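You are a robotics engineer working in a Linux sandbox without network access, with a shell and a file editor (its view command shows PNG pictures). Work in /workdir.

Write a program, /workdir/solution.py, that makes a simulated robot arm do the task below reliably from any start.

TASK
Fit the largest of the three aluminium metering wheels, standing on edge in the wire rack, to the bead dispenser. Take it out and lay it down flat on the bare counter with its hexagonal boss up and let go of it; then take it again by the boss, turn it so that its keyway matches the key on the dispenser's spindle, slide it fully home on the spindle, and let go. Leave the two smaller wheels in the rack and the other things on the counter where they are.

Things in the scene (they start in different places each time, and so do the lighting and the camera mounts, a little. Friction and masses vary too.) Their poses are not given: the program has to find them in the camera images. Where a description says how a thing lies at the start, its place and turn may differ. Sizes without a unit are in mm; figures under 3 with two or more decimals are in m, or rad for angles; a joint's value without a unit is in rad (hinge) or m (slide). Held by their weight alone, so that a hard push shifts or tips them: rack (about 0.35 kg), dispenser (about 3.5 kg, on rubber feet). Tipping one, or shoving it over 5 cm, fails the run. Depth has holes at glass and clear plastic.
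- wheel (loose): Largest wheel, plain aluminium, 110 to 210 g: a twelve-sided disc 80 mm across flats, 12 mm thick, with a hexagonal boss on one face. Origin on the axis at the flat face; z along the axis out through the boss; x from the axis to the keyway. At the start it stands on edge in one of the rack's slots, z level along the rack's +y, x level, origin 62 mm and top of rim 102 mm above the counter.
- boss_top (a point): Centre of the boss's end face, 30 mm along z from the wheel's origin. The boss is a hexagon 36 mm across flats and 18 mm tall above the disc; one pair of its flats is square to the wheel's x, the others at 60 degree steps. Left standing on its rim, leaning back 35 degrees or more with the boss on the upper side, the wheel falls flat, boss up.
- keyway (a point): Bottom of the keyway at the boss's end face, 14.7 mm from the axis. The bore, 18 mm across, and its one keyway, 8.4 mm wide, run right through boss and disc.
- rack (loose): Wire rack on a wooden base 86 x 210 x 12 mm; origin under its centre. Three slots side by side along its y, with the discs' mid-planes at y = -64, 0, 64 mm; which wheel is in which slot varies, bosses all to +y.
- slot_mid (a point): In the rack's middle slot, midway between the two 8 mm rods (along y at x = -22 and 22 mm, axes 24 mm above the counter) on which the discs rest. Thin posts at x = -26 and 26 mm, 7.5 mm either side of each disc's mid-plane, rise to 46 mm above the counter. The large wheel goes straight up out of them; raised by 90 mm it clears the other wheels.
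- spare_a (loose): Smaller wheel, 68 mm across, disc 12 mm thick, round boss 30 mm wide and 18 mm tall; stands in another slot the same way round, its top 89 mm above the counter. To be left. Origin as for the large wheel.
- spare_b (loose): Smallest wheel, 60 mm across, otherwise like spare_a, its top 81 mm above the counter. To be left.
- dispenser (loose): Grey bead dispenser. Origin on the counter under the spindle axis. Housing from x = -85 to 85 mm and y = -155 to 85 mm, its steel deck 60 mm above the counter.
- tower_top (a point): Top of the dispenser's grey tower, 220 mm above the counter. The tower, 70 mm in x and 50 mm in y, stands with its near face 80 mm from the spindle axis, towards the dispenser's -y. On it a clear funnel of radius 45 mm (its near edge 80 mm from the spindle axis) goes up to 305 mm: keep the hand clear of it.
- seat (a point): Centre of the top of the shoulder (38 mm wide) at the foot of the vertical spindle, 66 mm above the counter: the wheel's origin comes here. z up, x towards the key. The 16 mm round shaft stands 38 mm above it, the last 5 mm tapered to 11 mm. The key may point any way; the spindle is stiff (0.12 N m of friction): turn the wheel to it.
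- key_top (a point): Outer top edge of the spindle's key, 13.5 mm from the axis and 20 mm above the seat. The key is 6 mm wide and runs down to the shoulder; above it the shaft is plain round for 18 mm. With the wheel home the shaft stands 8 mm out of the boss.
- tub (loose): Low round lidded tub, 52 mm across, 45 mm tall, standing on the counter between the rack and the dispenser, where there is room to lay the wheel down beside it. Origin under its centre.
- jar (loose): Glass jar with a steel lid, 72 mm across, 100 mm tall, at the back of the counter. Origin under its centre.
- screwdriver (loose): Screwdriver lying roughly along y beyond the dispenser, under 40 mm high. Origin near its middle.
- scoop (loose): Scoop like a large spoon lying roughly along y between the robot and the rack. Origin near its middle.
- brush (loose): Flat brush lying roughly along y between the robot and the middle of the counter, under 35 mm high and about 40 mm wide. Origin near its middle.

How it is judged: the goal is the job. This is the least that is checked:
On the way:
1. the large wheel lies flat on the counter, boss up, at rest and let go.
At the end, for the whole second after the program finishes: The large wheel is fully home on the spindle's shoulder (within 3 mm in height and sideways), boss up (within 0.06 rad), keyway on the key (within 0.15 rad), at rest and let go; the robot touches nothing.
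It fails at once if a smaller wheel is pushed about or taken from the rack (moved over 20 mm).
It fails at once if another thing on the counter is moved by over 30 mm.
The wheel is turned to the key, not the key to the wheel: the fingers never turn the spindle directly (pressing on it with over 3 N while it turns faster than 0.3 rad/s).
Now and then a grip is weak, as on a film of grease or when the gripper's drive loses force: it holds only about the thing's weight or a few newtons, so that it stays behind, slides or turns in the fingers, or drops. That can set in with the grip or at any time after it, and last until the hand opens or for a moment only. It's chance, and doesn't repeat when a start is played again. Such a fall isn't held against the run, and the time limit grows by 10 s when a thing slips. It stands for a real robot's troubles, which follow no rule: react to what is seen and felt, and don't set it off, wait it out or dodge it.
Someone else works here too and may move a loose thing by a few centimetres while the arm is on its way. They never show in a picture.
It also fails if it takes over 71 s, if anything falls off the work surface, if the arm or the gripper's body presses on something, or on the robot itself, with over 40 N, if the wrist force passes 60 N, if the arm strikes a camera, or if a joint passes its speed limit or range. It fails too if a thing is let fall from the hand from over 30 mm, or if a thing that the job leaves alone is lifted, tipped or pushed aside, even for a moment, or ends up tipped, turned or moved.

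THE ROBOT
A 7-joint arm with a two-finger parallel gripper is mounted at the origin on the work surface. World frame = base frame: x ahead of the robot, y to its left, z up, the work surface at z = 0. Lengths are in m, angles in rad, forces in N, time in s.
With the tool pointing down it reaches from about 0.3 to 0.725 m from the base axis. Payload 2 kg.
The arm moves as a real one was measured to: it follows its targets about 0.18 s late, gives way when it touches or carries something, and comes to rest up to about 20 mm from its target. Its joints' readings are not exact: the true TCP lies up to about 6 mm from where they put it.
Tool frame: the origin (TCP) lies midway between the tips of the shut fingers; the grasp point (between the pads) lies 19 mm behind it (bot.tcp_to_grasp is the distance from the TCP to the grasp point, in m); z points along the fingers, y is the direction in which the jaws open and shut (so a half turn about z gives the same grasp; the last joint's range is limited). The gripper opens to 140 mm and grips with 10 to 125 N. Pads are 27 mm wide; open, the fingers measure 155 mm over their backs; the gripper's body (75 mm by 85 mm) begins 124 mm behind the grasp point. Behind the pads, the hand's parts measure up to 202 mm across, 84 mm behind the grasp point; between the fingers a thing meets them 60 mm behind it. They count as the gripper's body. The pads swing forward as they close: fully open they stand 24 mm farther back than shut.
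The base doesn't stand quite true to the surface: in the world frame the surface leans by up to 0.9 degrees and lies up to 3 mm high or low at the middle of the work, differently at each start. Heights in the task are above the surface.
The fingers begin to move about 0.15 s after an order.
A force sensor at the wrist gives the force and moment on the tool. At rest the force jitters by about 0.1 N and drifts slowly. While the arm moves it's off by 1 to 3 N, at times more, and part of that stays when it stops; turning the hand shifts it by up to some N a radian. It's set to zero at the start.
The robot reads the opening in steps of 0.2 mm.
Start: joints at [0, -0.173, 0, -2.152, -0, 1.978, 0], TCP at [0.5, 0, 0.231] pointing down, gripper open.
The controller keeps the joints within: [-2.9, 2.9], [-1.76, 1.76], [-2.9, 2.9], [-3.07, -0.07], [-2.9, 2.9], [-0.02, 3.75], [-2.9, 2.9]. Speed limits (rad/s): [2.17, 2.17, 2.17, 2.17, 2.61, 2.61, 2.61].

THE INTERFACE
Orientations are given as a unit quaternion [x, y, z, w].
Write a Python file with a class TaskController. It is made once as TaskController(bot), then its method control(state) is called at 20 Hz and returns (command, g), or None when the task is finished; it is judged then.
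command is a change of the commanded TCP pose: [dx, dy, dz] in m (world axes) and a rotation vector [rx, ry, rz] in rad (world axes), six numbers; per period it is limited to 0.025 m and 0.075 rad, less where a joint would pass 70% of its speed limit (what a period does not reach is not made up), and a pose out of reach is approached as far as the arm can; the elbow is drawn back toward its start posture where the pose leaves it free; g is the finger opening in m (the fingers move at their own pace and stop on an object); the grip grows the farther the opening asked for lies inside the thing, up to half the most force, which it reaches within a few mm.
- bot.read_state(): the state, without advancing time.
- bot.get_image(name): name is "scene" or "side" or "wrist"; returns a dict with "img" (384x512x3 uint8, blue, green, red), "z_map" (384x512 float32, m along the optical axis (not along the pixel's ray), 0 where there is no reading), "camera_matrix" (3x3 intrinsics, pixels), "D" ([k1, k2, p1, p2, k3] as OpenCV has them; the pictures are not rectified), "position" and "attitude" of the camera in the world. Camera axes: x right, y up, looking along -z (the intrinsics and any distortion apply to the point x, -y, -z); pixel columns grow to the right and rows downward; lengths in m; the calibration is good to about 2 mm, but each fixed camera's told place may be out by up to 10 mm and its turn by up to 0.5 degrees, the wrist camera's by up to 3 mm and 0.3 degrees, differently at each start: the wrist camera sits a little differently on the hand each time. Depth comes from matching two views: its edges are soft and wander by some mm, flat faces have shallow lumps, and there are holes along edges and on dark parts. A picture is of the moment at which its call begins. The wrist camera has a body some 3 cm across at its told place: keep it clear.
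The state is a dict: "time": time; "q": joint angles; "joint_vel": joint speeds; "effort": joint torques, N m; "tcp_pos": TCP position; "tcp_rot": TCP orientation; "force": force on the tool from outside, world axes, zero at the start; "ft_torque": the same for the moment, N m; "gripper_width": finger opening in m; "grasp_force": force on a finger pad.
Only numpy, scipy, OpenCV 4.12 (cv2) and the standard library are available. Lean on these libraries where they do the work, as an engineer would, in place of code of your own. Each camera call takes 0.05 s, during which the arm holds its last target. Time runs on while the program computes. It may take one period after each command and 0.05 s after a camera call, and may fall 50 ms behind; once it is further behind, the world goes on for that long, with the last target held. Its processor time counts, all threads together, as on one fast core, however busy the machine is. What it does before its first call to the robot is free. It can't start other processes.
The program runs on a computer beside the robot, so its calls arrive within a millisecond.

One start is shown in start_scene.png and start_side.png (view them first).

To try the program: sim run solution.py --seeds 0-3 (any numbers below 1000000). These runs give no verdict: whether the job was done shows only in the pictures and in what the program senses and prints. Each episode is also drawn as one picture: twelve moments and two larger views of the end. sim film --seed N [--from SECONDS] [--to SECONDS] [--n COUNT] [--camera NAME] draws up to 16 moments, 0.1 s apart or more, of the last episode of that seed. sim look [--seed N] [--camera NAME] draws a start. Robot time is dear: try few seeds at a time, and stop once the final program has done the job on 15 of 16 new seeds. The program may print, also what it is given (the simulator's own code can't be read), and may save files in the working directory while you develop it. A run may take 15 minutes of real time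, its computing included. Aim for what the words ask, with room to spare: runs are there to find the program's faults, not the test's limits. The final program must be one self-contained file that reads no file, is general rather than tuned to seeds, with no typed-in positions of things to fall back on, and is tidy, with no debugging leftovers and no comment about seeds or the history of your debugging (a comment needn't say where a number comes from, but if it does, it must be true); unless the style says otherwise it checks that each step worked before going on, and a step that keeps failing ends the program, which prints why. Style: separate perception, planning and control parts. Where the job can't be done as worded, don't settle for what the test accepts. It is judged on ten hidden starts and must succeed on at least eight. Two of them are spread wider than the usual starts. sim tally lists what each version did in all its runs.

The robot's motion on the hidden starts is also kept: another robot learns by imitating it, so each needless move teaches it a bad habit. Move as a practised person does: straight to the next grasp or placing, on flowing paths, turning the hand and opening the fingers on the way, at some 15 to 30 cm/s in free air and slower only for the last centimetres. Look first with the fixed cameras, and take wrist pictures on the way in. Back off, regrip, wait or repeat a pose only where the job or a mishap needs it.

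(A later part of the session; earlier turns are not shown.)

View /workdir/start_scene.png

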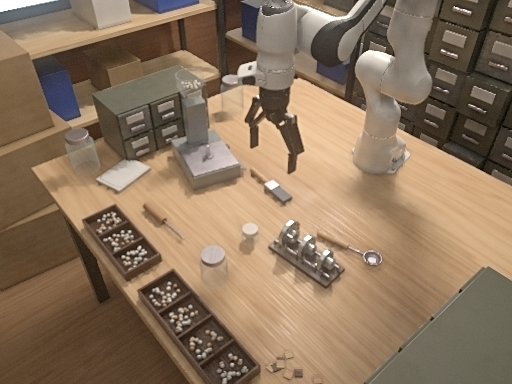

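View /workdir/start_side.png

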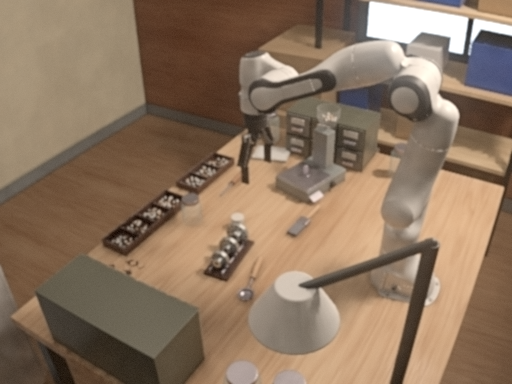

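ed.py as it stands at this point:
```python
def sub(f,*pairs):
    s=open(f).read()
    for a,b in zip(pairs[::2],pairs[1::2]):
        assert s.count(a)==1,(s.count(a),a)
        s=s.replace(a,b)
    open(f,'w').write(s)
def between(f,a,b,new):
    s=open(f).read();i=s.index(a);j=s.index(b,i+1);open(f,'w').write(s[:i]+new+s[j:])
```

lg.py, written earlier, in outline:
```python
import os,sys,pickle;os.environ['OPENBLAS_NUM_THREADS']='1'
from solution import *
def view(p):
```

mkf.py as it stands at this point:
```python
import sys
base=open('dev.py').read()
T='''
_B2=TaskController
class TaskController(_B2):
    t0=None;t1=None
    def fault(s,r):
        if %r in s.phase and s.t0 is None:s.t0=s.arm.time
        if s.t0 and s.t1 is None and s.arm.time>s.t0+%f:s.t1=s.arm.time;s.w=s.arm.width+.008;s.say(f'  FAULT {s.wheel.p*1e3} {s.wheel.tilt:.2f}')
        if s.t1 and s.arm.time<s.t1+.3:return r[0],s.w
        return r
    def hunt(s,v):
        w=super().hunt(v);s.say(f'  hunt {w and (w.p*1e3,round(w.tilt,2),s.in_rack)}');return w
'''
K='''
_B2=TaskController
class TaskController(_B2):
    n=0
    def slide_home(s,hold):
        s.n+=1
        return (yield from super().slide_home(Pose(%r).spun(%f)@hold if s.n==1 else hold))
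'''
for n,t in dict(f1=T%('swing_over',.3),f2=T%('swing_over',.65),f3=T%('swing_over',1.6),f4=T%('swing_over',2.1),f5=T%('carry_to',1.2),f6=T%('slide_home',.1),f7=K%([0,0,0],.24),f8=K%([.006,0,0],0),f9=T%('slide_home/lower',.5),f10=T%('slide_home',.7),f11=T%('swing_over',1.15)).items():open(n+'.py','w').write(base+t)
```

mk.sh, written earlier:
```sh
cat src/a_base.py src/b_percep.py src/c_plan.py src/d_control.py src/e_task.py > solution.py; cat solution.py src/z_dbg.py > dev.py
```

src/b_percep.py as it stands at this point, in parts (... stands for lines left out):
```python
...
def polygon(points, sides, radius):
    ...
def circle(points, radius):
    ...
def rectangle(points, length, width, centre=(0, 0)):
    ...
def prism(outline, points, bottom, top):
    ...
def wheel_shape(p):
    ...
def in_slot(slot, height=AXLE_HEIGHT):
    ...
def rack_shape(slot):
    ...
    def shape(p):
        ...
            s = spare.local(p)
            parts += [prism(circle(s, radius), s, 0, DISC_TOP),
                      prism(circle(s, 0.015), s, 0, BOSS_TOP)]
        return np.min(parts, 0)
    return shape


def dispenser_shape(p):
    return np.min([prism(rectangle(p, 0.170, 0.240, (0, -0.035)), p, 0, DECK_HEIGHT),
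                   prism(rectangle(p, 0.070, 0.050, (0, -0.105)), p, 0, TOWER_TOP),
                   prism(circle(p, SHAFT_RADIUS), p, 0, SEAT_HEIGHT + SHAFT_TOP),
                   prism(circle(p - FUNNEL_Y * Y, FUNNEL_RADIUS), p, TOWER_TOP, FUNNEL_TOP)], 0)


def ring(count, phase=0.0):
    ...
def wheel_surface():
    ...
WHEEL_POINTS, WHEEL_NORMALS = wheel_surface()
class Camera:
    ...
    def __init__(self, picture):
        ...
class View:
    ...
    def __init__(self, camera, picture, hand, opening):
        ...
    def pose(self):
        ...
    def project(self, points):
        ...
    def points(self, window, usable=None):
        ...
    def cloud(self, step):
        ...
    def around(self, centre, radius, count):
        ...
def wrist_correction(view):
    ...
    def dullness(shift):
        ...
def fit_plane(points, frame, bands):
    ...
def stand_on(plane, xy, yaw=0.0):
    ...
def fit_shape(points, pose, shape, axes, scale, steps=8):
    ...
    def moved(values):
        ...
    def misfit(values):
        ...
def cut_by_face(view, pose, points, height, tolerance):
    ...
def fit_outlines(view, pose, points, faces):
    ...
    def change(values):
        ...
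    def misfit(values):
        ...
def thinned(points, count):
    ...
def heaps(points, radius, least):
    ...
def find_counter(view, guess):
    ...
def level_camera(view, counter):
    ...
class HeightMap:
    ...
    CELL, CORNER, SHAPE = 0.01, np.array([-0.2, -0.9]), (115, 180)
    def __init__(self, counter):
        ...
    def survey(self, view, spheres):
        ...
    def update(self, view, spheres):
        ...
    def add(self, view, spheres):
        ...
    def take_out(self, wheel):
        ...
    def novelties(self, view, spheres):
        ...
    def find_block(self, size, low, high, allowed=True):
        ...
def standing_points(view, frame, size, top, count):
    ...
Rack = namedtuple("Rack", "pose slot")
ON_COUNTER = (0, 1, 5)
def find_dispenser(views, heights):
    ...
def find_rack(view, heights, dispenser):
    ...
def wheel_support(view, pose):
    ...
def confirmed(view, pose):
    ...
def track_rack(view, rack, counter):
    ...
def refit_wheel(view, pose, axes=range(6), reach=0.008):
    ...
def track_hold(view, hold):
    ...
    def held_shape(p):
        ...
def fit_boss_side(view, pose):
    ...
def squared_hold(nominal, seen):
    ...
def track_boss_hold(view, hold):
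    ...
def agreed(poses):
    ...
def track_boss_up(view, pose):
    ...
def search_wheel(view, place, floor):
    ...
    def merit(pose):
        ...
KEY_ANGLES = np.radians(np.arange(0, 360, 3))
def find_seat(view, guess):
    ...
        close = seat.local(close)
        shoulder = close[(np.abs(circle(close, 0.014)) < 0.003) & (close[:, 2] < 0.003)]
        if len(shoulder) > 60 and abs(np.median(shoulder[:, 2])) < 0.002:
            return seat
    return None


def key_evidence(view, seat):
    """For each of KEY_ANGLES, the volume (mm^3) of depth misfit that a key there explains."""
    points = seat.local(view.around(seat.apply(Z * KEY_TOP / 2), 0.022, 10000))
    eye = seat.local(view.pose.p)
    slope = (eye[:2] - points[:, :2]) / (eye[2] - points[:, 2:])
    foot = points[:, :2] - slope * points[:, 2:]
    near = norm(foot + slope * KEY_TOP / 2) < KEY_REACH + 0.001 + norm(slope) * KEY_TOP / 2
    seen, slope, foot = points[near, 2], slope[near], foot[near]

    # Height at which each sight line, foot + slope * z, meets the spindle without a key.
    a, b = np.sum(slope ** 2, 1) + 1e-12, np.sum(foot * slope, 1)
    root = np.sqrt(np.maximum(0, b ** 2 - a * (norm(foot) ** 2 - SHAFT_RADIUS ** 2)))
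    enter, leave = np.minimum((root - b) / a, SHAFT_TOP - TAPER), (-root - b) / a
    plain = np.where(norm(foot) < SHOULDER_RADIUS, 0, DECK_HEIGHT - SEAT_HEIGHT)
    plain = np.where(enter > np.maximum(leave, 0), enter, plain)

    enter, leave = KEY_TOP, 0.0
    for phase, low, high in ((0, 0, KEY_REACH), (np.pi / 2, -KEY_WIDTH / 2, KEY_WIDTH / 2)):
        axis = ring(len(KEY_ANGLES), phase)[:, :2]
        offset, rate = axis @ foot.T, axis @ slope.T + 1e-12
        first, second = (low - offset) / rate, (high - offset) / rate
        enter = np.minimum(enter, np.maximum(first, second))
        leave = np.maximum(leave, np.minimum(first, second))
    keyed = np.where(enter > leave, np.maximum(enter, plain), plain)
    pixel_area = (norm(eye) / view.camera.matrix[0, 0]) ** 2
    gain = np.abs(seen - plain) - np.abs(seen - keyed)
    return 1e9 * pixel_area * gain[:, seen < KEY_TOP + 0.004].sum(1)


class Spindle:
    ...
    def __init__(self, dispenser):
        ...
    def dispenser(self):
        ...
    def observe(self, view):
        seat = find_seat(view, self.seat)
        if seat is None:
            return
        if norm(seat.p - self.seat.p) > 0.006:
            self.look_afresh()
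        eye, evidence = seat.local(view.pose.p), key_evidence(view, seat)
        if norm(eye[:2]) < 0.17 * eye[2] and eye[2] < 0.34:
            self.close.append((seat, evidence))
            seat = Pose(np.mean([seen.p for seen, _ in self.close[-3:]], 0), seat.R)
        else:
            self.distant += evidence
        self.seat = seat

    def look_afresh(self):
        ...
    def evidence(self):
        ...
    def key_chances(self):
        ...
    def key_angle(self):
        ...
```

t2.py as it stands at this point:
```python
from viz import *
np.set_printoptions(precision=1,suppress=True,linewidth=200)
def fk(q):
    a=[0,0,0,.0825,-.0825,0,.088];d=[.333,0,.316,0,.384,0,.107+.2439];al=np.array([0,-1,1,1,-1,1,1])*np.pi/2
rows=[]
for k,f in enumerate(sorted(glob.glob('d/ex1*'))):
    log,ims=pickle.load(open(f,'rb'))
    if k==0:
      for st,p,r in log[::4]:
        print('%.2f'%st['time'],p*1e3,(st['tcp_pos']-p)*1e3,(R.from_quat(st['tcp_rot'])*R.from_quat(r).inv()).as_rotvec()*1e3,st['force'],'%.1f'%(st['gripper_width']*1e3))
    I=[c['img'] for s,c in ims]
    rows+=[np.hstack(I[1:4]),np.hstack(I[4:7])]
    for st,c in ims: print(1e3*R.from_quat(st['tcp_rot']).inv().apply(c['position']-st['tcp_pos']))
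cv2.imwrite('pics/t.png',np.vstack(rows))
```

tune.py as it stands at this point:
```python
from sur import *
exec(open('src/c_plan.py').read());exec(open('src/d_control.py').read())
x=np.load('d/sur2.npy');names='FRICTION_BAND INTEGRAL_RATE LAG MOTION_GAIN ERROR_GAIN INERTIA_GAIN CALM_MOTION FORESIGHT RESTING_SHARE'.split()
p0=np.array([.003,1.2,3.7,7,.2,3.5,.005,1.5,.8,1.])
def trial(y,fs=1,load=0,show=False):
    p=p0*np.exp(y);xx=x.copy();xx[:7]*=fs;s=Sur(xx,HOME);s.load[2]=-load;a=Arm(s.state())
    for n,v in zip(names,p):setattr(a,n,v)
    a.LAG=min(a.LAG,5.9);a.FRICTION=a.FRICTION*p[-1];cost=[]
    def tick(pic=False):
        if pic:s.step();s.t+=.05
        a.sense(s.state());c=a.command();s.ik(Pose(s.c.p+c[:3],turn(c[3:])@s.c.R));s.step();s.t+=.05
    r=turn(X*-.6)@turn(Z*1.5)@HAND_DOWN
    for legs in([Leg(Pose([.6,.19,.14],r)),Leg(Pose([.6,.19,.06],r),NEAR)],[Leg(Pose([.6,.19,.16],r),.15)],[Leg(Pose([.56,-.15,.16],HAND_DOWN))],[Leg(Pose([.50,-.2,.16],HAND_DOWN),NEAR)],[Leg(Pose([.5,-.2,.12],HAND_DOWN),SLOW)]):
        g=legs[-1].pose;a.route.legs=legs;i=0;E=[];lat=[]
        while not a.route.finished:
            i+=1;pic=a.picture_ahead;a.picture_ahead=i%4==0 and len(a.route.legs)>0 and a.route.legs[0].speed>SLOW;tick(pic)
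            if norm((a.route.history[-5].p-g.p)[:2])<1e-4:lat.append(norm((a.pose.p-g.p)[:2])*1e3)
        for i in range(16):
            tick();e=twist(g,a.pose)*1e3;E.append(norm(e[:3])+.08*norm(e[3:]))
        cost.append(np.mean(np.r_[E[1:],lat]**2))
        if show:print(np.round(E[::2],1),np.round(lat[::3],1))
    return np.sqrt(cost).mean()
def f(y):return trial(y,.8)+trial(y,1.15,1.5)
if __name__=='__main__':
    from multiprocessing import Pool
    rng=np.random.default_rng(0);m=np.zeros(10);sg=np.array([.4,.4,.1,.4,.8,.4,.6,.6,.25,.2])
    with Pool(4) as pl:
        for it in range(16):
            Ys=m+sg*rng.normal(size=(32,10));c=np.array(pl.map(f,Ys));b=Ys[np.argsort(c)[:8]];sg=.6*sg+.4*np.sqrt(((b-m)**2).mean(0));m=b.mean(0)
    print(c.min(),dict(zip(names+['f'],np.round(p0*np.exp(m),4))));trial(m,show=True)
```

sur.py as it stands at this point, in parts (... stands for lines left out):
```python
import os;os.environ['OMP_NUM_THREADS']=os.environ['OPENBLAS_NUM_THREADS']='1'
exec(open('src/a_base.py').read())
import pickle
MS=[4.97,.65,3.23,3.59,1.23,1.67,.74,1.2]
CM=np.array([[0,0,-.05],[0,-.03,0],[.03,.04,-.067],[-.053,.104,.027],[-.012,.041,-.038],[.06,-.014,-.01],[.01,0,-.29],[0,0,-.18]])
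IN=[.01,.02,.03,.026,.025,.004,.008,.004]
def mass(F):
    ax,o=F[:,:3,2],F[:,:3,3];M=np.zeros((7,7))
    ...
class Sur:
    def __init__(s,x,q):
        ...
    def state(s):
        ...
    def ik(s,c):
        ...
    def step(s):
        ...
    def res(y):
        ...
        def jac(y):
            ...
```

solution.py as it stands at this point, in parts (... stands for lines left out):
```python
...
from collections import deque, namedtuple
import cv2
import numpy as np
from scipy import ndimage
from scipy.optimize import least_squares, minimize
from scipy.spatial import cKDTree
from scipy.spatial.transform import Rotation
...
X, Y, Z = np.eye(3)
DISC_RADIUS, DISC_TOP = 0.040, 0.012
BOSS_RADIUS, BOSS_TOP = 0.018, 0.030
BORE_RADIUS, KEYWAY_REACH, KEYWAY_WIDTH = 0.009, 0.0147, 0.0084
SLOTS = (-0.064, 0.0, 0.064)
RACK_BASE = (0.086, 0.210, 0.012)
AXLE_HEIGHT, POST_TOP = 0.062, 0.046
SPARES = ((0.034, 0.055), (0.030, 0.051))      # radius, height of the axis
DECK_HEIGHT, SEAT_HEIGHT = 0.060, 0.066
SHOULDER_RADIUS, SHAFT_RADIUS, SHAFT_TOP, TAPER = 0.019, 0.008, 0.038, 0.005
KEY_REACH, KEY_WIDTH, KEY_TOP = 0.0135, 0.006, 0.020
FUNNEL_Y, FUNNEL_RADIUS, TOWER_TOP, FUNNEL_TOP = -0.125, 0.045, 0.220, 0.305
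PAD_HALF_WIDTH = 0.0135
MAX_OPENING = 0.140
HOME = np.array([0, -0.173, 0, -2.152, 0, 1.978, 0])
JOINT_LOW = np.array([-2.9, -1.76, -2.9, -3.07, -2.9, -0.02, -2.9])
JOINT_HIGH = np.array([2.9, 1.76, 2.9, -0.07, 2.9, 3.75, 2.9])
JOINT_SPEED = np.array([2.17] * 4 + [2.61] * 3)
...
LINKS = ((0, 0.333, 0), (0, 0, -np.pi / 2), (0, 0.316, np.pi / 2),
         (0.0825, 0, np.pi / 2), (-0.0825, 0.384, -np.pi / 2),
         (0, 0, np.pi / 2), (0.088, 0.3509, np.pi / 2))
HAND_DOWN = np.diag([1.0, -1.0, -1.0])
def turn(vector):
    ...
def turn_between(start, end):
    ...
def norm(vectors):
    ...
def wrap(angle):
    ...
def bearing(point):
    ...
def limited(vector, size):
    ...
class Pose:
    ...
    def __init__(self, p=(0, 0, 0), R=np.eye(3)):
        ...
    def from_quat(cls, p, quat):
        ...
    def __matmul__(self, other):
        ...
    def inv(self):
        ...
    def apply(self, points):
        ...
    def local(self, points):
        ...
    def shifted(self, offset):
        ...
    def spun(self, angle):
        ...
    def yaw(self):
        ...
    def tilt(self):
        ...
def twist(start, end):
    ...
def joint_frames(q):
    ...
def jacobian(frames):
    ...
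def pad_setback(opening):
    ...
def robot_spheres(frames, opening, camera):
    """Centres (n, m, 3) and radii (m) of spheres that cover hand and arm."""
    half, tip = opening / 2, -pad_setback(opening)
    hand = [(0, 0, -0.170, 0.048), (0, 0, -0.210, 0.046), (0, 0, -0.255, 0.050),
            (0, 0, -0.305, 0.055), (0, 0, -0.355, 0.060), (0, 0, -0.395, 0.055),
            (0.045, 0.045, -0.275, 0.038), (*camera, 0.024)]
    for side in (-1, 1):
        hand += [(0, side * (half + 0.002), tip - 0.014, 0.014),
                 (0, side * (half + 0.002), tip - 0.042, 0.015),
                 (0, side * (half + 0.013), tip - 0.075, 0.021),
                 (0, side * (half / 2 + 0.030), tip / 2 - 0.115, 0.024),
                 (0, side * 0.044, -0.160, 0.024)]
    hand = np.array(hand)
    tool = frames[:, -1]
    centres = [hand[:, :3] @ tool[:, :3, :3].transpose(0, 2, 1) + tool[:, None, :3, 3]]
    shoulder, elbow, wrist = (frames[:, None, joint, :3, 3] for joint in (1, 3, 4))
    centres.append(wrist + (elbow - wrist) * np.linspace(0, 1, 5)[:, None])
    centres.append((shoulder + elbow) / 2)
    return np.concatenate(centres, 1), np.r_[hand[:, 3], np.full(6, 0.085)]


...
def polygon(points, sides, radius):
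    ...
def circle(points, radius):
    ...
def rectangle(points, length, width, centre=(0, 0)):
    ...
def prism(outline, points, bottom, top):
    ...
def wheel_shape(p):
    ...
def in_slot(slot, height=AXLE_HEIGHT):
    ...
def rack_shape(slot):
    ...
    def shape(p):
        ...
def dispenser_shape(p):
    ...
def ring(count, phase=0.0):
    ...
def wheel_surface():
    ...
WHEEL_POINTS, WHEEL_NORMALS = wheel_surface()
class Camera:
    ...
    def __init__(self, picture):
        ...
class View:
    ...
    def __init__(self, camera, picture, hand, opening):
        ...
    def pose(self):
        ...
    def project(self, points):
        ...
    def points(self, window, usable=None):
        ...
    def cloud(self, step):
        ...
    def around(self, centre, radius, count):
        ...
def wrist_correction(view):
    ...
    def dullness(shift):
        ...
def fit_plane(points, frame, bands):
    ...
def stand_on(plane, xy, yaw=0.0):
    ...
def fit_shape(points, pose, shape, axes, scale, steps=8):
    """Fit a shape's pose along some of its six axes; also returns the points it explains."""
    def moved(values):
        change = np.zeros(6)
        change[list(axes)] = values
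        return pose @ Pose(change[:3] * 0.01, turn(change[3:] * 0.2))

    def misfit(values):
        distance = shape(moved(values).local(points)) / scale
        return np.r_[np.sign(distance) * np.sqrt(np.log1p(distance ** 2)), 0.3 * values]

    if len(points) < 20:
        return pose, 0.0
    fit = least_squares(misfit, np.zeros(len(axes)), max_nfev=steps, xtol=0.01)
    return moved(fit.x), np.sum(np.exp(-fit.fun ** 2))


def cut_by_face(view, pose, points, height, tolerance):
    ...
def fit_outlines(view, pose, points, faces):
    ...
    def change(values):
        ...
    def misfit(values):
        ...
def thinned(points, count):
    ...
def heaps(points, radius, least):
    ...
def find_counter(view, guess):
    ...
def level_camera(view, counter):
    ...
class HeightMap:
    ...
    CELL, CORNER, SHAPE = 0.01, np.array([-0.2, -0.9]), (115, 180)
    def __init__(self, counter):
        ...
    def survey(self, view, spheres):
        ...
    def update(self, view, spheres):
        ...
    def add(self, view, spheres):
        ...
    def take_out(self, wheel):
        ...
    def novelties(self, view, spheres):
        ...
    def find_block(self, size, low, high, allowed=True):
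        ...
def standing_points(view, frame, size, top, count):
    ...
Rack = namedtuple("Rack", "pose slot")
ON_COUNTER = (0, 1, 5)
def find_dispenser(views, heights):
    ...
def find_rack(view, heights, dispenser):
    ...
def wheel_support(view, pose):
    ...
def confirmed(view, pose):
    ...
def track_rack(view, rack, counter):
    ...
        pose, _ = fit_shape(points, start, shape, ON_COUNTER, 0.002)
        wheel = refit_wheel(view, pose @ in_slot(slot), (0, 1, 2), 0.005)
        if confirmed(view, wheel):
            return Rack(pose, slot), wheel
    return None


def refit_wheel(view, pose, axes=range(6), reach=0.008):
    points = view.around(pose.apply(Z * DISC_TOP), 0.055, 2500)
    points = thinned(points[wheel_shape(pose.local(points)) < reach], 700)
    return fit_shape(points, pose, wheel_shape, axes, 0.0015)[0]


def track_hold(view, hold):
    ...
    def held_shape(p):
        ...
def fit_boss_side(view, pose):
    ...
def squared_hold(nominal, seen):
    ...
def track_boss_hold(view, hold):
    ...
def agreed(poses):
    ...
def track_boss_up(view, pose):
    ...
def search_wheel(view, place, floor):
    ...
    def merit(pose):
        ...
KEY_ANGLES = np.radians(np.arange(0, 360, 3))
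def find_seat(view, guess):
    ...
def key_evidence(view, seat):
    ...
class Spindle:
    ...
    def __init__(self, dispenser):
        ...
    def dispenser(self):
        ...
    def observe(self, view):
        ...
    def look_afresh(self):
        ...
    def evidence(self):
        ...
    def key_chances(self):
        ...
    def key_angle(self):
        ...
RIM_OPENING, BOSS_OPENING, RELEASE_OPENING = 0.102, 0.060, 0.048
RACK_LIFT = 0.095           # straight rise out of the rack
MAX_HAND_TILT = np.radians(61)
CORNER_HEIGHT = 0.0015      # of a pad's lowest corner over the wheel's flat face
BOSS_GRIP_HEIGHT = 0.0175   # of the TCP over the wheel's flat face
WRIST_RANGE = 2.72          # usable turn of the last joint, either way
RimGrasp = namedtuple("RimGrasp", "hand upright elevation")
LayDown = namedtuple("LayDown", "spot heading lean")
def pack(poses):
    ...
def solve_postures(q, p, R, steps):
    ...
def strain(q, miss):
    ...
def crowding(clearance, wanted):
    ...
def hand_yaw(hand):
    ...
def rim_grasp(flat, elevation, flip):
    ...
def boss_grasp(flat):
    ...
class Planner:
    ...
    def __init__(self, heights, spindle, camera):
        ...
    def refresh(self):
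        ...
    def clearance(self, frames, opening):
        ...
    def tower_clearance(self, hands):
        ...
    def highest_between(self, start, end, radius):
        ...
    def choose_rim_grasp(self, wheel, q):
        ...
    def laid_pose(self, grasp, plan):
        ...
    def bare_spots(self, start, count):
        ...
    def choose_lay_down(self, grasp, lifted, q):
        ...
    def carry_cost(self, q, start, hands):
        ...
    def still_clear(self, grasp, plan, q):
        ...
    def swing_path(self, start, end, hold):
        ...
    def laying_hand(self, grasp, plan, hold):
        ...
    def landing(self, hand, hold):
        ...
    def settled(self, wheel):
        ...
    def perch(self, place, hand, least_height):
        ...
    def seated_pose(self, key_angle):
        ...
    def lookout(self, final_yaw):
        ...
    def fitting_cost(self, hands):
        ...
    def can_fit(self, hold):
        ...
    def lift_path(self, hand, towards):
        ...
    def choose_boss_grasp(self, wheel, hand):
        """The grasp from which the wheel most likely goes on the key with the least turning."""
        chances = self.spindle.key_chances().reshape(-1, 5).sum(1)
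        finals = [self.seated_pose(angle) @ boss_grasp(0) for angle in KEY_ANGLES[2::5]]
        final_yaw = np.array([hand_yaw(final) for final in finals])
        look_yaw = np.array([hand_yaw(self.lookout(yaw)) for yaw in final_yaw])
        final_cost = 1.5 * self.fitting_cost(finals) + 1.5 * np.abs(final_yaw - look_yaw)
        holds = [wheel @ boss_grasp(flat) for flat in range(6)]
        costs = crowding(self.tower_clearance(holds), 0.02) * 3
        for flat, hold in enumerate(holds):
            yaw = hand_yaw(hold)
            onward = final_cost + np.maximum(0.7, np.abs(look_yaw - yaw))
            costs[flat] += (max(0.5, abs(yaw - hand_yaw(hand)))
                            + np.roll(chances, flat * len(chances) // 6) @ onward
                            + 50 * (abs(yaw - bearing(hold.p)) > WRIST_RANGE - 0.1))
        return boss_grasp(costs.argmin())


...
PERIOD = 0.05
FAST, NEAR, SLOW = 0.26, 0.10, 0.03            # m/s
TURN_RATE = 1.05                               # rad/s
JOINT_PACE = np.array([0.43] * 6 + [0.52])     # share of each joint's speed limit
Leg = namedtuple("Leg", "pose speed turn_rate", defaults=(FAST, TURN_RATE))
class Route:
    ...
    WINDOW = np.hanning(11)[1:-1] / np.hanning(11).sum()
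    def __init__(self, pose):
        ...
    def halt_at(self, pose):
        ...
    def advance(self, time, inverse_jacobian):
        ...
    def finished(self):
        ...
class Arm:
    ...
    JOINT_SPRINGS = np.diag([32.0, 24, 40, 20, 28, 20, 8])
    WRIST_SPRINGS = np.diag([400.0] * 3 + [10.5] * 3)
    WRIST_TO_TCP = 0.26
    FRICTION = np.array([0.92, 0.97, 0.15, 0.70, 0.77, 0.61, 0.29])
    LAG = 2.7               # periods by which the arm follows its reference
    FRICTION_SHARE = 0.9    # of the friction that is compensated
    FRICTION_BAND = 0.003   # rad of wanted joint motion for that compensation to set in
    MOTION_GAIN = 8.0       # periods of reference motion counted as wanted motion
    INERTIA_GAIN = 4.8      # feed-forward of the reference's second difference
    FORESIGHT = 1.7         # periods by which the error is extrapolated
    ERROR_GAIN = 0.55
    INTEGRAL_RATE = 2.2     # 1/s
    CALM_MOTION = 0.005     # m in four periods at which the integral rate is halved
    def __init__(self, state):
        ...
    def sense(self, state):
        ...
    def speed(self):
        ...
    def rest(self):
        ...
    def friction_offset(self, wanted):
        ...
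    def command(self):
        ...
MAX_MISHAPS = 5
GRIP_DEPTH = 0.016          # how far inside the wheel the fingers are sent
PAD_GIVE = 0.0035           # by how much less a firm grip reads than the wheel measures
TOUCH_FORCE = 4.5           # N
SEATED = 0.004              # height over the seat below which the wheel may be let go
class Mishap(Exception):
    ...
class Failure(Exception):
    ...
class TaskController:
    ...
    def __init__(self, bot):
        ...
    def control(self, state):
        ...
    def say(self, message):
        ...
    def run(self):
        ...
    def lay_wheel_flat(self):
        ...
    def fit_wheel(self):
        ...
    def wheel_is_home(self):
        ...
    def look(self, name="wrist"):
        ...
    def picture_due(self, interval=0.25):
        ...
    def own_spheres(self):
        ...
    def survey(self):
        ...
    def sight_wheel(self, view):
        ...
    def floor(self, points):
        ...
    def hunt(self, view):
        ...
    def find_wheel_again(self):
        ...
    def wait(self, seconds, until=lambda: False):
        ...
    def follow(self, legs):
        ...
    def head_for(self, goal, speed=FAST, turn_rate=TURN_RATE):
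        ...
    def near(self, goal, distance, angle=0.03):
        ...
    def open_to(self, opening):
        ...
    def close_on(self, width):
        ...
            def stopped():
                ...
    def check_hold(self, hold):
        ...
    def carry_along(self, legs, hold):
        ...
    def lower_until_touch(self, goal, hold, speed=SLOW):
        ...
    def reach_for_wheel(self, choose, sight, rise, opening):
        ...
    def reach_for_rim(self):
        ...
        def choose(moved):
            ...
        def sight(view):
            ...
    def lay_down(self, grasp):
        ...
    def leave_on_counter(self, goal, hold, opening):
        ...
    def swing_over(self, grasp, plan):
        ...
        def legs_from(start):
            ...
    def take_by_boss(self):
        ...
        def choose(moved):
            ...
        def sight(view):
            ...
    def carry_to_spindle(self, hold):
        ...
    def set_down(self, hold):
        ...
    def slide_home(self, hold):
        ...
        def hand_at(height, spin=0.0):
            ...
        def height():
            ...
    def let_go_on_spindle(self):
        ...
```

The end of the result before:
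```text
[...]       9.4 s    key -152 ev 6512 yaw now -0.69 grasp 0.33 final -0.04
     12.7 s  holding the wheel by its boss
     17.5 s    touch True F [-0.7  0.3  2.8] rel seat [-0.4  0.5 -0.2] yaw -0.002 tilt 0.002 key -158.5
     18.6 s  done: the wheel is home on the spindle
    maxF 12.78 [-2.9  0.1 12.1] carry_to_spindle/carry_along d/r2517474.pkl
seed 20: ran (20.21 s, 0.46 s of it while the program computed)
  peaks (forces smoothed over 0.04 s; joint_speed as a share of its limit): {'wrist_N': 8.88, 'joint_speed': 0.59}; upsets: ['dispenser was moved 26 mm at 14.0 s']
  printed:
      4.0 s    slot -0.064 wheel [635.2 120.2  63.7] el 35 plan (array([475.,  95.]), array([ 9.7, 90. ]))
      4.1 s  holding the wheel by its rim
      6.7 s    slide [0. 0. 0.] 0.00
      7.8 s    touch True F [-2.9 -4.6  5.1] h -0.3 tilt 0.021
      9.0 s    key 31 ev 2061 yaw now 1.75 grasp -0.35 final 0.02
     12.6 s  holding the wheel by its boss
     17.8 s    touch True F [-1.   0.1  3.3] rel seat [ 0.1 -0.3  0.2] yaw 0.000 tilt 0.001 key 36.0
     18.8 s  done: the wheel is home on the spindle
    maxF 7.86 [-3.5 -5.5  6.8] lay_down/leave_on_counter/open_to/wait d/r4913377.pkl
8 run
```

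```bash
cd /workdir; python3 - <<'E'
from ed import *
sub('src/b_percep.py','def key_evidence(','''def housing_yaw(view, seat, guess):
    """The dispenser's turn about its spindle, from the outline of its top."""
    points = view.around(seat.p, 0.13, 2500)
    crossing, ends = cut_by_face(view, seat, points, DECK_HEIGHT - SEAT_HEIGHT, 0.008)
    near = np.abs(circle(crossing, 0.105)) < 0.025
    spins = np.linspace(-0.5, 0.5, 41)
    wrong = [np.sum(ends[near] * housing_outline(crossing[near] @ turn(Z * (guess + spin))) > 0)
             for spin in spins]
    return guess + spins[np.argmin(wrong + 60 * np.abs(spins))]


def key_evidence(''','def dispenser_shape(p):','''def housing_outline(p):
    return rectangle(p, 0.170, 0.240, (0, -0.035))


def dispenser_shape(p):''','prism(rectangle(p, 0.170, 0.240, (0, -0.035)), p','prism(housing_outline(p), p','''        eye, evidence = seat.local''','''        self.dispenser_yaw = housing_yaw(view, seat, self.dispenser_yaw)
        eye, evidence = seat.local''')
E
sh mk.sh; cat > t10.py <<'E'
from lg import *
out=[]
for n in '51073012 52940374 68690282 54034639 90989610 3818423 2517474 4913377'.split():
    log,pics=load(n);y=0;Ys=[]
    for p in pics[3:-1]:
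        if p['name']=='wrist':
            v=view(p);s=find_seat(v,Pose(*p['seat']))
            if s:y=housing_yaw(v,s,y);Ys.append(round(np.degrees(y)))
    print(n,Ys)
    a,b=pics[1]['img'].mean(2),pics[-1]['img'].mean(2)
    out.append(cv2.resize(np.dstack([a,a,b]).astype(np.uint8)[130:340,150:420],None,fx=2,fy=2,interpolation=cv2.INTER_CUBIC))
out.append(out[0]*0);cv2.imwrite('pics/t.png',np.vstack([np.hstack(out[i:i+3]) for i in(0,3,6)]))
E
python3 t10.py
```

View /workdir/pics/t.png

View /workdir/pics/film_35_18.png

```text
51073012 [7, 9, 10, 10, 9, 7, 7]
52940374 [14, 13, 17, 17, 17, 17, 16, 16, 14, 14, 11, 13, 11, 13, 13]
68690282 [16, 14, 17, 13, 16, 17, 17, 17, 14, 14]
54034639 [16, 16, 17, 17, 17, 17, 19, 19]
90989610 [-14, -14, -14, -16, -16, -14, -16]
3818423 [-16, -16, -16, -17, -17, -17, -17, -17, -19, -19, -19]
2517474 [-20, -20, -20, -21, -21, -21, -21, -21, -21, -21]
4913377 [-1, -1, -1, -1, 0, 1, 0]
```

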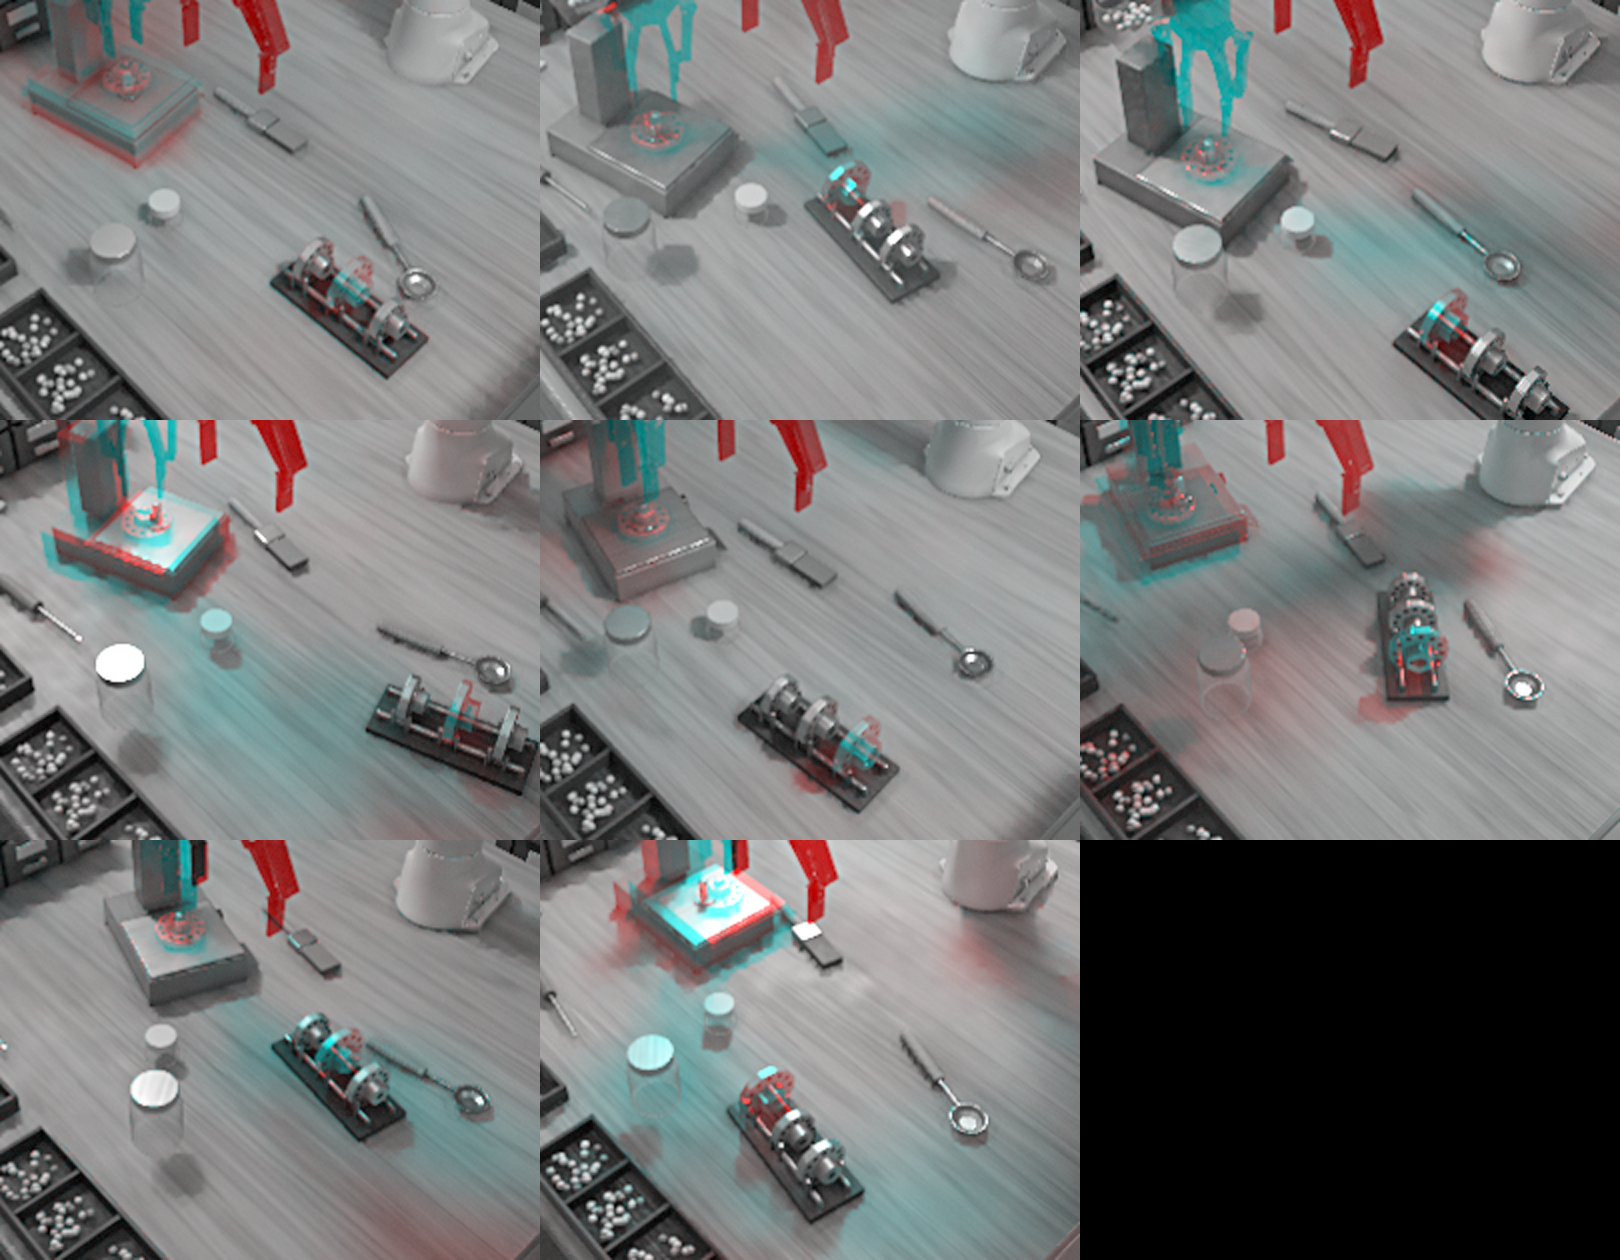

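```text
The path /workdir/pics/film_35_18.png does not exist. Please provide a valid path.
```

```bash
cd /workdir; python3 - <<'E'
from ed import *
sub('src/b_percep.py','        self.dispenser_yaw = housing_yaw','            self.dispenser_yaw = housing_yaw','def refit_wheel(view, pose, axes=range(6), reach','def refit_wheel(view, pose, axes, reach','also returns the points it explains','also gives how many points it explains')
sub('src/c_plan.py','''        chances = self.spindle.key_chances().reshape(-1, 5).sum(1)
''','''        chances = ndimage.gaussian_filter1d(self.spindle.key_chances(), 3, mode="wrap")
        chances = chances.reshape(-1, 5).sum(1)
''','''        holds = [wheel @ boss_grasp(flat) for flat in range(6)]
        costs = crowding(self.tower_clearance(holds), 0.02) * 3
        for flat, hold in enumerate(holds):
            yaw = hand_yaw(hold)''','''        options = [wheel @ boss_grasp(flat) for flat in range(6)]
        costs = 3 * crowding(self.tower_clearance(options), 0.02)
        for flat, option in enumerate(options):
            yaw = hand_yaw(option)''','bearing(hold.p)','bearing(option.p)')
sub('src/a_base.py','(*camera, 0.024)','(*camera, 0.0225)')
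E
sh mk.sh; python3 mkf.py; awk 'length>104{print FILENAME":"FNR": "$0}' src/[a-e]*.py; python3 - <<'E'
import re,collections
s=open('/workdir/solution.py').read();c=collections.Counter(re.findall(r'\w+',s))
print([n for n in re.findall(r'def (\w+)',s)+re.findall(r'\b[A-Z_]{4,}\b',s) if c[n]<2])
E
sed -n 1,330p src/e_task.py
cat dev.py > f12.py; cat >> f12.py <<'E'
_cf=Planner.can_fit
def _once(s,h):
    Planner.can_fit=_cf;return False
Planner.can_fit=_once
E
for p in f12:13 f10:14 f5:17 f4:19; do sim run ${p%:*}.py --seeds ${p#*:} | grep -v ' run$'; done
```

```text
src/c_plan.py:153:         cost[behind | (room < 0.055) | (norm(xy) < 0.36) | (norm(xy) > 0.68) | (xy[:, 0] < 0.2)] = np.inf
src/e_task.py:427:         yield from self.carry_along([Leg(hand, speed) for hand in planner.lift_path(arm.pose, goal.p)], hold)
src/e_task.py:452:         goal = planner.landing(stand_on(self.counter, spot, bearing(spot) + wrist) @ Pose(R=HAND_DOWN), hold)
['__matmul__']
# =============================================================================
# The task
# =============================================================================

MAX_MISHAPS = 5
GRIP_DEPTH = 0.016          # how far inside the wheel the fingers are sent
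PAD_GIVE = 0.0035           # by how much less a firm grip reads than the wheel measures
TOUCH_FORCE = 4.5           # N
SEATED = 0.004              # height over the seat below which the wheel may be let go


class Mishap(Exception):
    """A step went wrong; the wheel has to be looked for and taken again."""


class Failure(Exception):
    """The job cannot be finished."""


class TaskController:
    """Runs the job as a generator that yields once per control period.

    A "hold" is the hand's pose in the frame of the wheel.
    """

    def __init__(self, bot):
        self.bot = bot
        self.arm = Arm(bot.read_state())
        self.cameras = {}
        self.picture_time, self.picture_announced = -np.inf, False
        self.eye = None                 # place of the wrist camera on the hand
        self.counter = self.heights = self.planner = self.spindle = self.rack = None
        self.wheel = None               # last known pose of the large wheel
        self.in_rack = True
        self.laid = False
        self.job = self.run()

    def control(self, state):
        self.arm.sense(state)
        self.picture_announced, self.arm.picture_ahead = self.arm.picture_ahead, False
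        try:
            next(self.job)
        except StopIteration:
            return None
        return self.arm.command(), self.arm.opening

    def say(self, message):
        print(f"{self.arm.time:5.1f} s  {message}")

    def run(self):
        try:
            self.survey()
            for _ in range(MAX_MISHAPS):
                try:
                    yield from self.lay_wheel_flat()
                    yield from self.fit_wheel()
                except Mishap as mishap:
                    self.say(f"mishap: {mishap}")
                    yield from self.find_wheel_again()
                if self.laid and self.wheel_is_home():
                    self.say("done: the wheel is home on the spindle")
                    return
            raise Failure("steps keep going wrong")
        except Failure as failure:
            self.say(f"giving up: {failure}")

    def lay_wheel_flat(self):
        for _ in range(4):
            if self.laid and self.wheel.tilt < 0.6:
                return
            if self.wheel.tilt < 0.3:
                yield from self.set_down((yield from self.take_by_boss()))
            else:
                yield from self.lay_down((yield from self.reach_for_rim()))
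        raise Failure("the wheel will not lie boss up on the counter")

    def fit_wheel(self):
        hold = yield from self.take_by_boss()
        for _ in range(4):
            hold, hold_seen = yield from self.carry_to_spindle(hold)
            if not (hold_seen and self.planner.can_fit(hold)):
                self.say("the wheel cannot be fitted as it is held; taking it anew")
                yield from self.set_down(hold)
                hold = yield from self.take_by_boss()
            elif (yield from self.slide_home(hold)):
                yield from self.let_go_on_spindle()
                return
            else:
                self.say("the wheel did not go on; looking again")
        raise Failure("the wheel does not go on the spindle")

    def wheel_is_home(self):
        fitted = self.spindle.seat.inv() @ self.wheel
        return abs(fitted.p[2]) < 0.0025 and norm(fitted.p[:2]) < 0.005 and fitted.tilt < 0.06

    # ---- looking ------------------------------------------------------------

    def look(self, name="wrist"):
        arm = self.arm
        arm.sense(self.bot.read_state())
        picture = self.bot.get_image(name)
        if name not in self.cameras:
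            self.cameras[name] = Camera(picture)
        view = View(self.cameras[name], picture, arm.pose, arm.width)
        arm.sense(self.bot.read_state())
        self.picture_time, arm.picture_ahead = arm.time, False
        return view

    def picture_due(self, interval=0.25):
        """Whether to take a picture now; the arm is told one period ahead."""
        now = self.picture_announced
        self.arm.picture_ahead = self.arm.time - self.picture_time > interval - 1.5 * PERIOD
        return now

    def own_spheres(self):
        centres, radii = robot_spheres(joint_frames(self.arm.q[None]), self.arm.width, self.eye)
        return centres[0], radii

    def survey(self):
        side, scene, wrist = (self.look(name) for name in ("side", "scene", "wrist"))
        wrist.camera.correction = wrist_correction(wrist)
        self.eye = wrist.hand.local(wrist.pose.p)
        self.counter = find_counter(wrist, Pose(wrist.hand.p * [1, 1, 0]))
        self.heights = HeightMap(self.counter)
        for view in (side, scene):
            view.camera.correction = level_camera(view, self.counter)
        for view in (side, scene, wrist):
            self.heights.update(view, self.own_spheres())
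        dispenser = find_dispenser((scene, side), self.heights)
        self.rack = find_rack(scene, self.heights, dispenser)
        self.wheel = self.rack.pose @ in_slot(self.rack.slot)
        self.spindle = Spindle(dispenser)
        self.spindle.observe(wrist)
        self.planner = Planner(self.heights, self.spindle, self.eye)

    def sight_wheel(self, view):
        """The wheel near where it is thought to be, or None."""
        if self.in_rack:
            found = track_rack(view, self.rack, find_counter(view, self.counter))
            if found:
                self.rack = found[0]
            return found and found[1]
        wheel = refit_wheel(view, self.wheel, range(5))
        return wheel if confirmed(view, wheel) else None

    def floor(self, points):
        """Which points belong to the counter or the dispenser."""
        return ((self.counter.local(points)[:, 2] < 0.005)
                | (dispenser_shape(self.spindle.dispenser.local(points)) < 0.004))

    def hunt(self, view):
        """The wheel wherever it lies in a wrist view, or None."""
        self.in_rack = not self.laid
        wheel = self.sight_wheel(view) if self.in_rack else None
        if wheel:
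            return wheel
        self.in_rack = False
        places = list(heaps(self.heights.novelties(view, self.own_spheres()), 0.04, 5))[:3]
        for place in places + [self.wheel.p]:
            wheel = search_wheel(view, place, self.floor)
            if wheel:
                return (wheel.tilt < 0.6 and fit_boss_side(view, wheel)) or wheel
        return None

    def find_wheel_again(self):
        """Open the hand, rise over where the wheel was, and look for it."""
        arm = self.arm
        arm.route.legs, arm.trimmed_axes[2] = [], 1
        yield from self.open_to(RIM_OPENING if arm.width > BOSS_OPENING + 0.002
                                else max(arm.width, RELEASE_OPENING))
        place = self.wheel.p
        for attempt in range(3):
            top = self.planner.highest_between(arm.pose.p, place, 0.09) + 0.05
            perch = self.planner.perch(place, arm.pose, top)
            rise = Leg(arm.pose.shifted(Z * max(0, perch.p[2] - arm.pose.p[2])), 0.18)
            yield from self.follow([rise, Leg(perch)])
            if self.planner.tower_clearance([perch])[0] > 0.035:
                yield from self.open_to(RIM_OPENING)
            for _ in range(2):
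                yield from self.wait(0.2)
                wheel = self.hunt(self.look())
                if wheel:
                    self.wheel = wheel
                    self.laid |= wheel.tilt < 0.08 and self.counter.local(wheel.p)[2] < 0.006
                    return
            new = np.vstack([self.heights.novelties(self.look(name), self.own_spheres())
                             for name in ("scene", "side")])
            places = list(heaps(new, 0.04, 8))
            if len(places) <= attempt:
                break
            place = places[attempt]
        raise Failure("the wheel cannot be found")

    # ---- moving -------------------------------------------------------------

    def wait(self, seconds, until=lambda: False):
        end = self.arm.time + seconds
        while self.arm.time < end and not until():
            yield

    def follow(self, legs):
        self.arm.route.legs = legs
        while not self.arm.route.finished:
            yield

    def head_for(self, goal, speed=FAST, turn_rate=TURN_RATE):
        """Aim the route at a goal, turning the way the last joint allows; True once there."""
        lead = self.arm.route.lead
        swing = hand_yaw(goal) - hand_yaw(lead)
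        gap = twist(lead, goal)
        if abs(swing) > 2.6:
            goal = Pose((lead.p + goal.p) / 2, turn(Z * swing / 2) @ lead.R)
        if norm(gap) > 1e-6:
            self.arm.route.legs = [Leg(goal, speed, turn_rate)]
        return norm(gap[:3]) < 0.004 and norm(gap[3:]) < 0.05

    def near(self, goal, distance, angle=0.03):
        gap = twist(self.arm.pose, goal)
        return norm(gap[:3]) < distance and norm(gap[3:]) < angle

    def open_to(self, opening):
        self.arm.opening = opening
        yield from self.wait(1.0, lambda: self.arm.width > opening - 0.009)

    def close_on(self, width):
        """Grip two flats that far apart; a grip that feels slack is taken once more."""
        arm = self.arm
        for last_try in (False, True):
            arm.opening, widths = width - GRIP_DEPTH, deque([np.inf], 3)

            def stopped():
                widths.append(arm.width)
                still = arm.width < width + 0.006 and np.ptp(widths) < 0.0005
                return still or (arm.squeeze > 45 and arm.width < width)

            yield from self.wait(1.2, stopped)
            if not -2 * PAD_GIVE < arm.width - width < 0.0015:
                raise Mishap(f"the fingers closed to {arm.width * 1000:.0f} mm, not on the flats")
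            if arm.squeeze > 15 or last_try:
                return
            self.say("the grip feels slack; gripping again")
            yield from self.open_to(width + 0.018)

    def check_hold(self, hold):
        if self.arm.width < self.arm.opening + GRIP_DEPTH / 2 and self.arm.squeeze < 2:
            raise Mishap("the wheel slipped out of the fingers")
        self.wheel = self.arm.pose @ hold.inv()

    def carry_along(self, legs, hold):
        """Run through more legs with the wheel; returns early enough for the next to flow on."""
        self.arm.route.legs += legs
        while self.arm.route.legs:
            yield
            self.check_hold(hold)

    def lower_until_touch(self, goal, hold, speed=SLOW):
        """Lower the held wheel towards a goal; True if it met something first."""
        arm = self.arm
        arm.route.legs.append(Leg(goal, speed))
        free, pressed = arm.force[2], 0
        while not arm.route.finished:
            yield
            self.check_hold(hold)
            push = arm.force[2] - free
            free += 0.1 * push * (push < 1)
            pressed = pressed + 1 if push > TOUCH_FORCE else 0
            if pressed > 1:
                arm.rest()
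                return True
        return False

    def reach_for_wheel(self, choose, sight, rise, opening):
        """Come over the wheel and down to a grasp, following it in wrist pictures.

        choose(moved) gives the hand's pose in the wheel's frame, sight(view) the wheel's.
        """
        arm = self.arm
        planned_for, seen_at, arrived_at = self.wheel, -np.inf, None
        hold, descending, free = choose(False), False, arm.force[2]
        while True:
            goal = self.wheel @ hold
            if self.picture_due() and not self.near(goal, 0.015, 0.2):
                wheel = sight(self.look())
                if wheel:
                    descending &= norm(wheel.p - self.wheel.p) < 0.006
                    self.wheel, seen_at = wheel, arm.time
                    change = twist(planned_for, wheel)
                    moved = norm(change[:3]) > 0.025 or norm(change[3:]) > 0.3
                    planned_for = wheel if moved else planned_for
                    hold = choose(moved)
                    goal = wheel @ hold
            hover = goal.shifted(Z * rise)
            if arm.pose.p[2] > goal.p[2] + 0.6 * rise:
                arm.opening = opening
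            if descending:
                self.head_for(goal, NEAR)
                miss = (arm.pose.p - goal.p) @ self.wheel.R / [0.004, 0.004, 0.0018]
                settled = norm(miss) < 1 and self.near(goal, 0.004) and arm.speed < 0.02
                if settled or arm.route.idle * PERIOD > 1.2:
                    arm.rest()
                    return
                if arm.force[2] - free > 12:
                    arm.rest()
                    raise Mishap("the fingers met something on the way down")
            elif self.head_for(hover):
                arrived_at, free = arrived_at or arm.time, arm.force[2]
                descending = arm.time - seen_at < 0.45 and self.near(hover, 0.45 * rise, 0.2)
                if arm.time - max(arrived_at, seen_at) > 1.5 or arm.time - arrived_at > 6:
                    raise Mishap("the wheel is not where it was expected")
            yield

    # ---- steps --------------------------------------------------------------

    def reach_for_rim(self):
        grasp = None

        def choose(moved):
            nonlocal grasp
            if moved or grasp is None:
                grasp = self.planner.choose_rim_grasp(self.wheel, self.arm.q)
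            if grasp is None:
                raise Failure("the wheel's rim cannot be reached where it lies")
            return grasp.hand

        def sight(view):
            self.spindle.observe(view)
            return self.sight_wheel(view)

        yield from self.reach_for_wheel(choose, sight, 0.085, RIM_OPENING)
        return grasp
seed 13: ran (27.4 s, 0.45 s of it while the program computed)
  peaks (forces smoothed over 0.04 s; joint_speed as a share of its limit): {'wrist_N': 7.27, 'joint_speed': 0.51}; upsets: ['dispenser was moved 32 mm at 12.6 s']
  printed:
      4.5 s    slot 0.0 wheel [535.7 268.9  62.4] el 40 plan (array([545.,  55.]), array([39.6, 90. ]))
      4.6 s  holding the wheel by its rim
      7.2 s    slide [0. 0. 0.] 0.00
      8.3 s    touch True F [ 1.3 -0.6  3.3] h 1.1 tilt 0.005
      9.5 s    key -174 ev 4985 yaw now 2.27 grasp 2.24 final -1.46
     11.3 s  holding the wheel by its boss
     14.2 s  the wheel cannot be fitted as it is held; taking it anew
     16.6 s    touch True F [-0.8  0.3  4.1] h -0.1 tilt 0.002
     17.3 s    key 177 ev 1588 yaw now 0.39 grasp 1.43 final -0.58
     19.9 s  holding the wheel by its boss
     24.9 s    touch True F [-1.2  1.1  5.4] rel seat [-0.7  1.1 -0.1] yaw 0.001 tilt 0.003 key 173.9
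     26.0 s  done: the wheel is home on the spindle
    maxF 4.55 [-6.4 -1.9  3.1] lay_down/close_on/wait d/r39121654.pkl
seed 13 drawn, picture: /workdir/pics/film_43_13.png
seed 14: ran (17.92 s, 0.57 s of it while the program computed)
  peaks (forces smoothed over 0.04 s; joint_speed as a share of its limit): {'wrist_N': 7.65, 'joint_speed': 0.61}
  printed:
      3.7 s    slot -0.064 wheel [468.7  98.4  60. ] el 45 plan (array([665.,  95.]), array([-27.9,  90. ]))
      3.9 s  holding the wheel by its rim
      6.4 s    slide [0. 0. 0.] 0.00
      7.5 s    touch True F [-3.8 -1.4  4.5] h 0.0 tilt 0.016
      8.1 s    key 16 ev 15279 yaw now 1.09 grasp 0.05 final 0.81
     11.3 s  holding the wheel by its boss
     14.0 s    FAULT [ 622.6 -149.4  118.5] 0.01
     14.6 s  mishap: the wheel slipped out of the fingers
     16.4 s    hunt (array([ 617.5, -154. ,   67.4]), np.float64(0.02), False)
     16.4 s  done: the wheel is home on the spindle
    maxF 7.51 [-4.5 -2.   5.9] lay_down/leave_on_counter/open_to/wait d/r65401303.pkl
seed 14 drawn, picture: /workdir/pics/film_44_14.png
seed 17: ran (25.87 s, 0.57 s of it while the program computed)
  peaks (forces smoothed over 0.04 s; joint_speed as a share of its limit): {'wrist_N': 9.41, 'joint_speed': 0.59}
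  printed:
      4.5 s    slot 0.064 wheel [611.9 288.1  66.4] el 25 plan (array([445., 215.]), array([43.7, 86. ]))
      4.6 s  holding the wheel by its rim
      7.0 s    slide [0. 0. 0.] 0.00
      8.2 s    touch True F [ 1.5 -1.8  7.5] h 2.5 tilt 0.074
      9.4 s    key -32 ev 721 yaw now 2.34 grasp 1.28 final -0.04
     12.0 s  holding the wheel by its boss
     13.3 s    FAULT [476.4 140.7 109.1] 0.02
     13.9 s  mishap: the wheel slipped out of the fingers
     15.7 s    hunt (array([512.3,  67.7,  -0. ]), np.float64(0.02), False)
     16.0 s    key -32 ev 721 yaw now 0.45 grasp 0.94 final -0.04
     18.0 s  holding the wheel by its boss
     23.4 s    touch True F [-1.3  0.3 10.4] rel seat [ 1.6  1.2 -3.5] yaw -0.001 tilt 0.008 key -30.0
     24.5 s  done: the wheel is home on the spindle
    maxF 23.37 [-3.4  0.5 17.3] slide_home/lower_until_touch/lower_until_touch d/r9085904.pkl
seed 17 drawn, picture: /workdir/pics/film_45_17.png
seed 19: ran (19.32 s, 0.68 s of it while the program computed)
  peaks (forces smoothed over 0.04 s; joint_speed as a share of its limit): {'wrist_N': 6.28, 'joint_speed': 0.55}
  printed:
      3.8 s    slot 0.0 wheel [447.  161.1  62. ] el 45 plan (array([615., 105.]), array([-109.6,   90. ]))
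      4.0 s  holding the wheel by its rim
      6.1 s    FAULT [536.7 124.  139.4] 0.77
      6.5 s  something is in the way; choosing another place
      6.5 s    slot 0.0 wheel [558.2 118.1 137.5] el 45 plan (array([565., 325.]), array([-133.8,   90. ]))
      6.8 s  mishap: the wheel slipped out of the fingers
      8.9 s    hunt (array([558.6, 105.3,   1.2]), np.float64(0.02), False)
      9.2 s    key -152 ev 6334 yaw now -0.20 grasp 0.93 final -0.04
     11.8 s  holding the wheel by its boss
     16.9 s    touch True F [-1.   0.3  3.9] rel seat [-0.4  0.2 -0.2] yaw -0.001 tilt 0.001 key -158.9
     18.0 s  done: the wheel is home on the spindle
    maxF 16.88 [-4.6  1.3 13.4] slide_home/lower_until_touch/lower_until_touch d/r44716422.pkl
seed 19 drawn, picture: /workdir/pics/film_46_19.png
```

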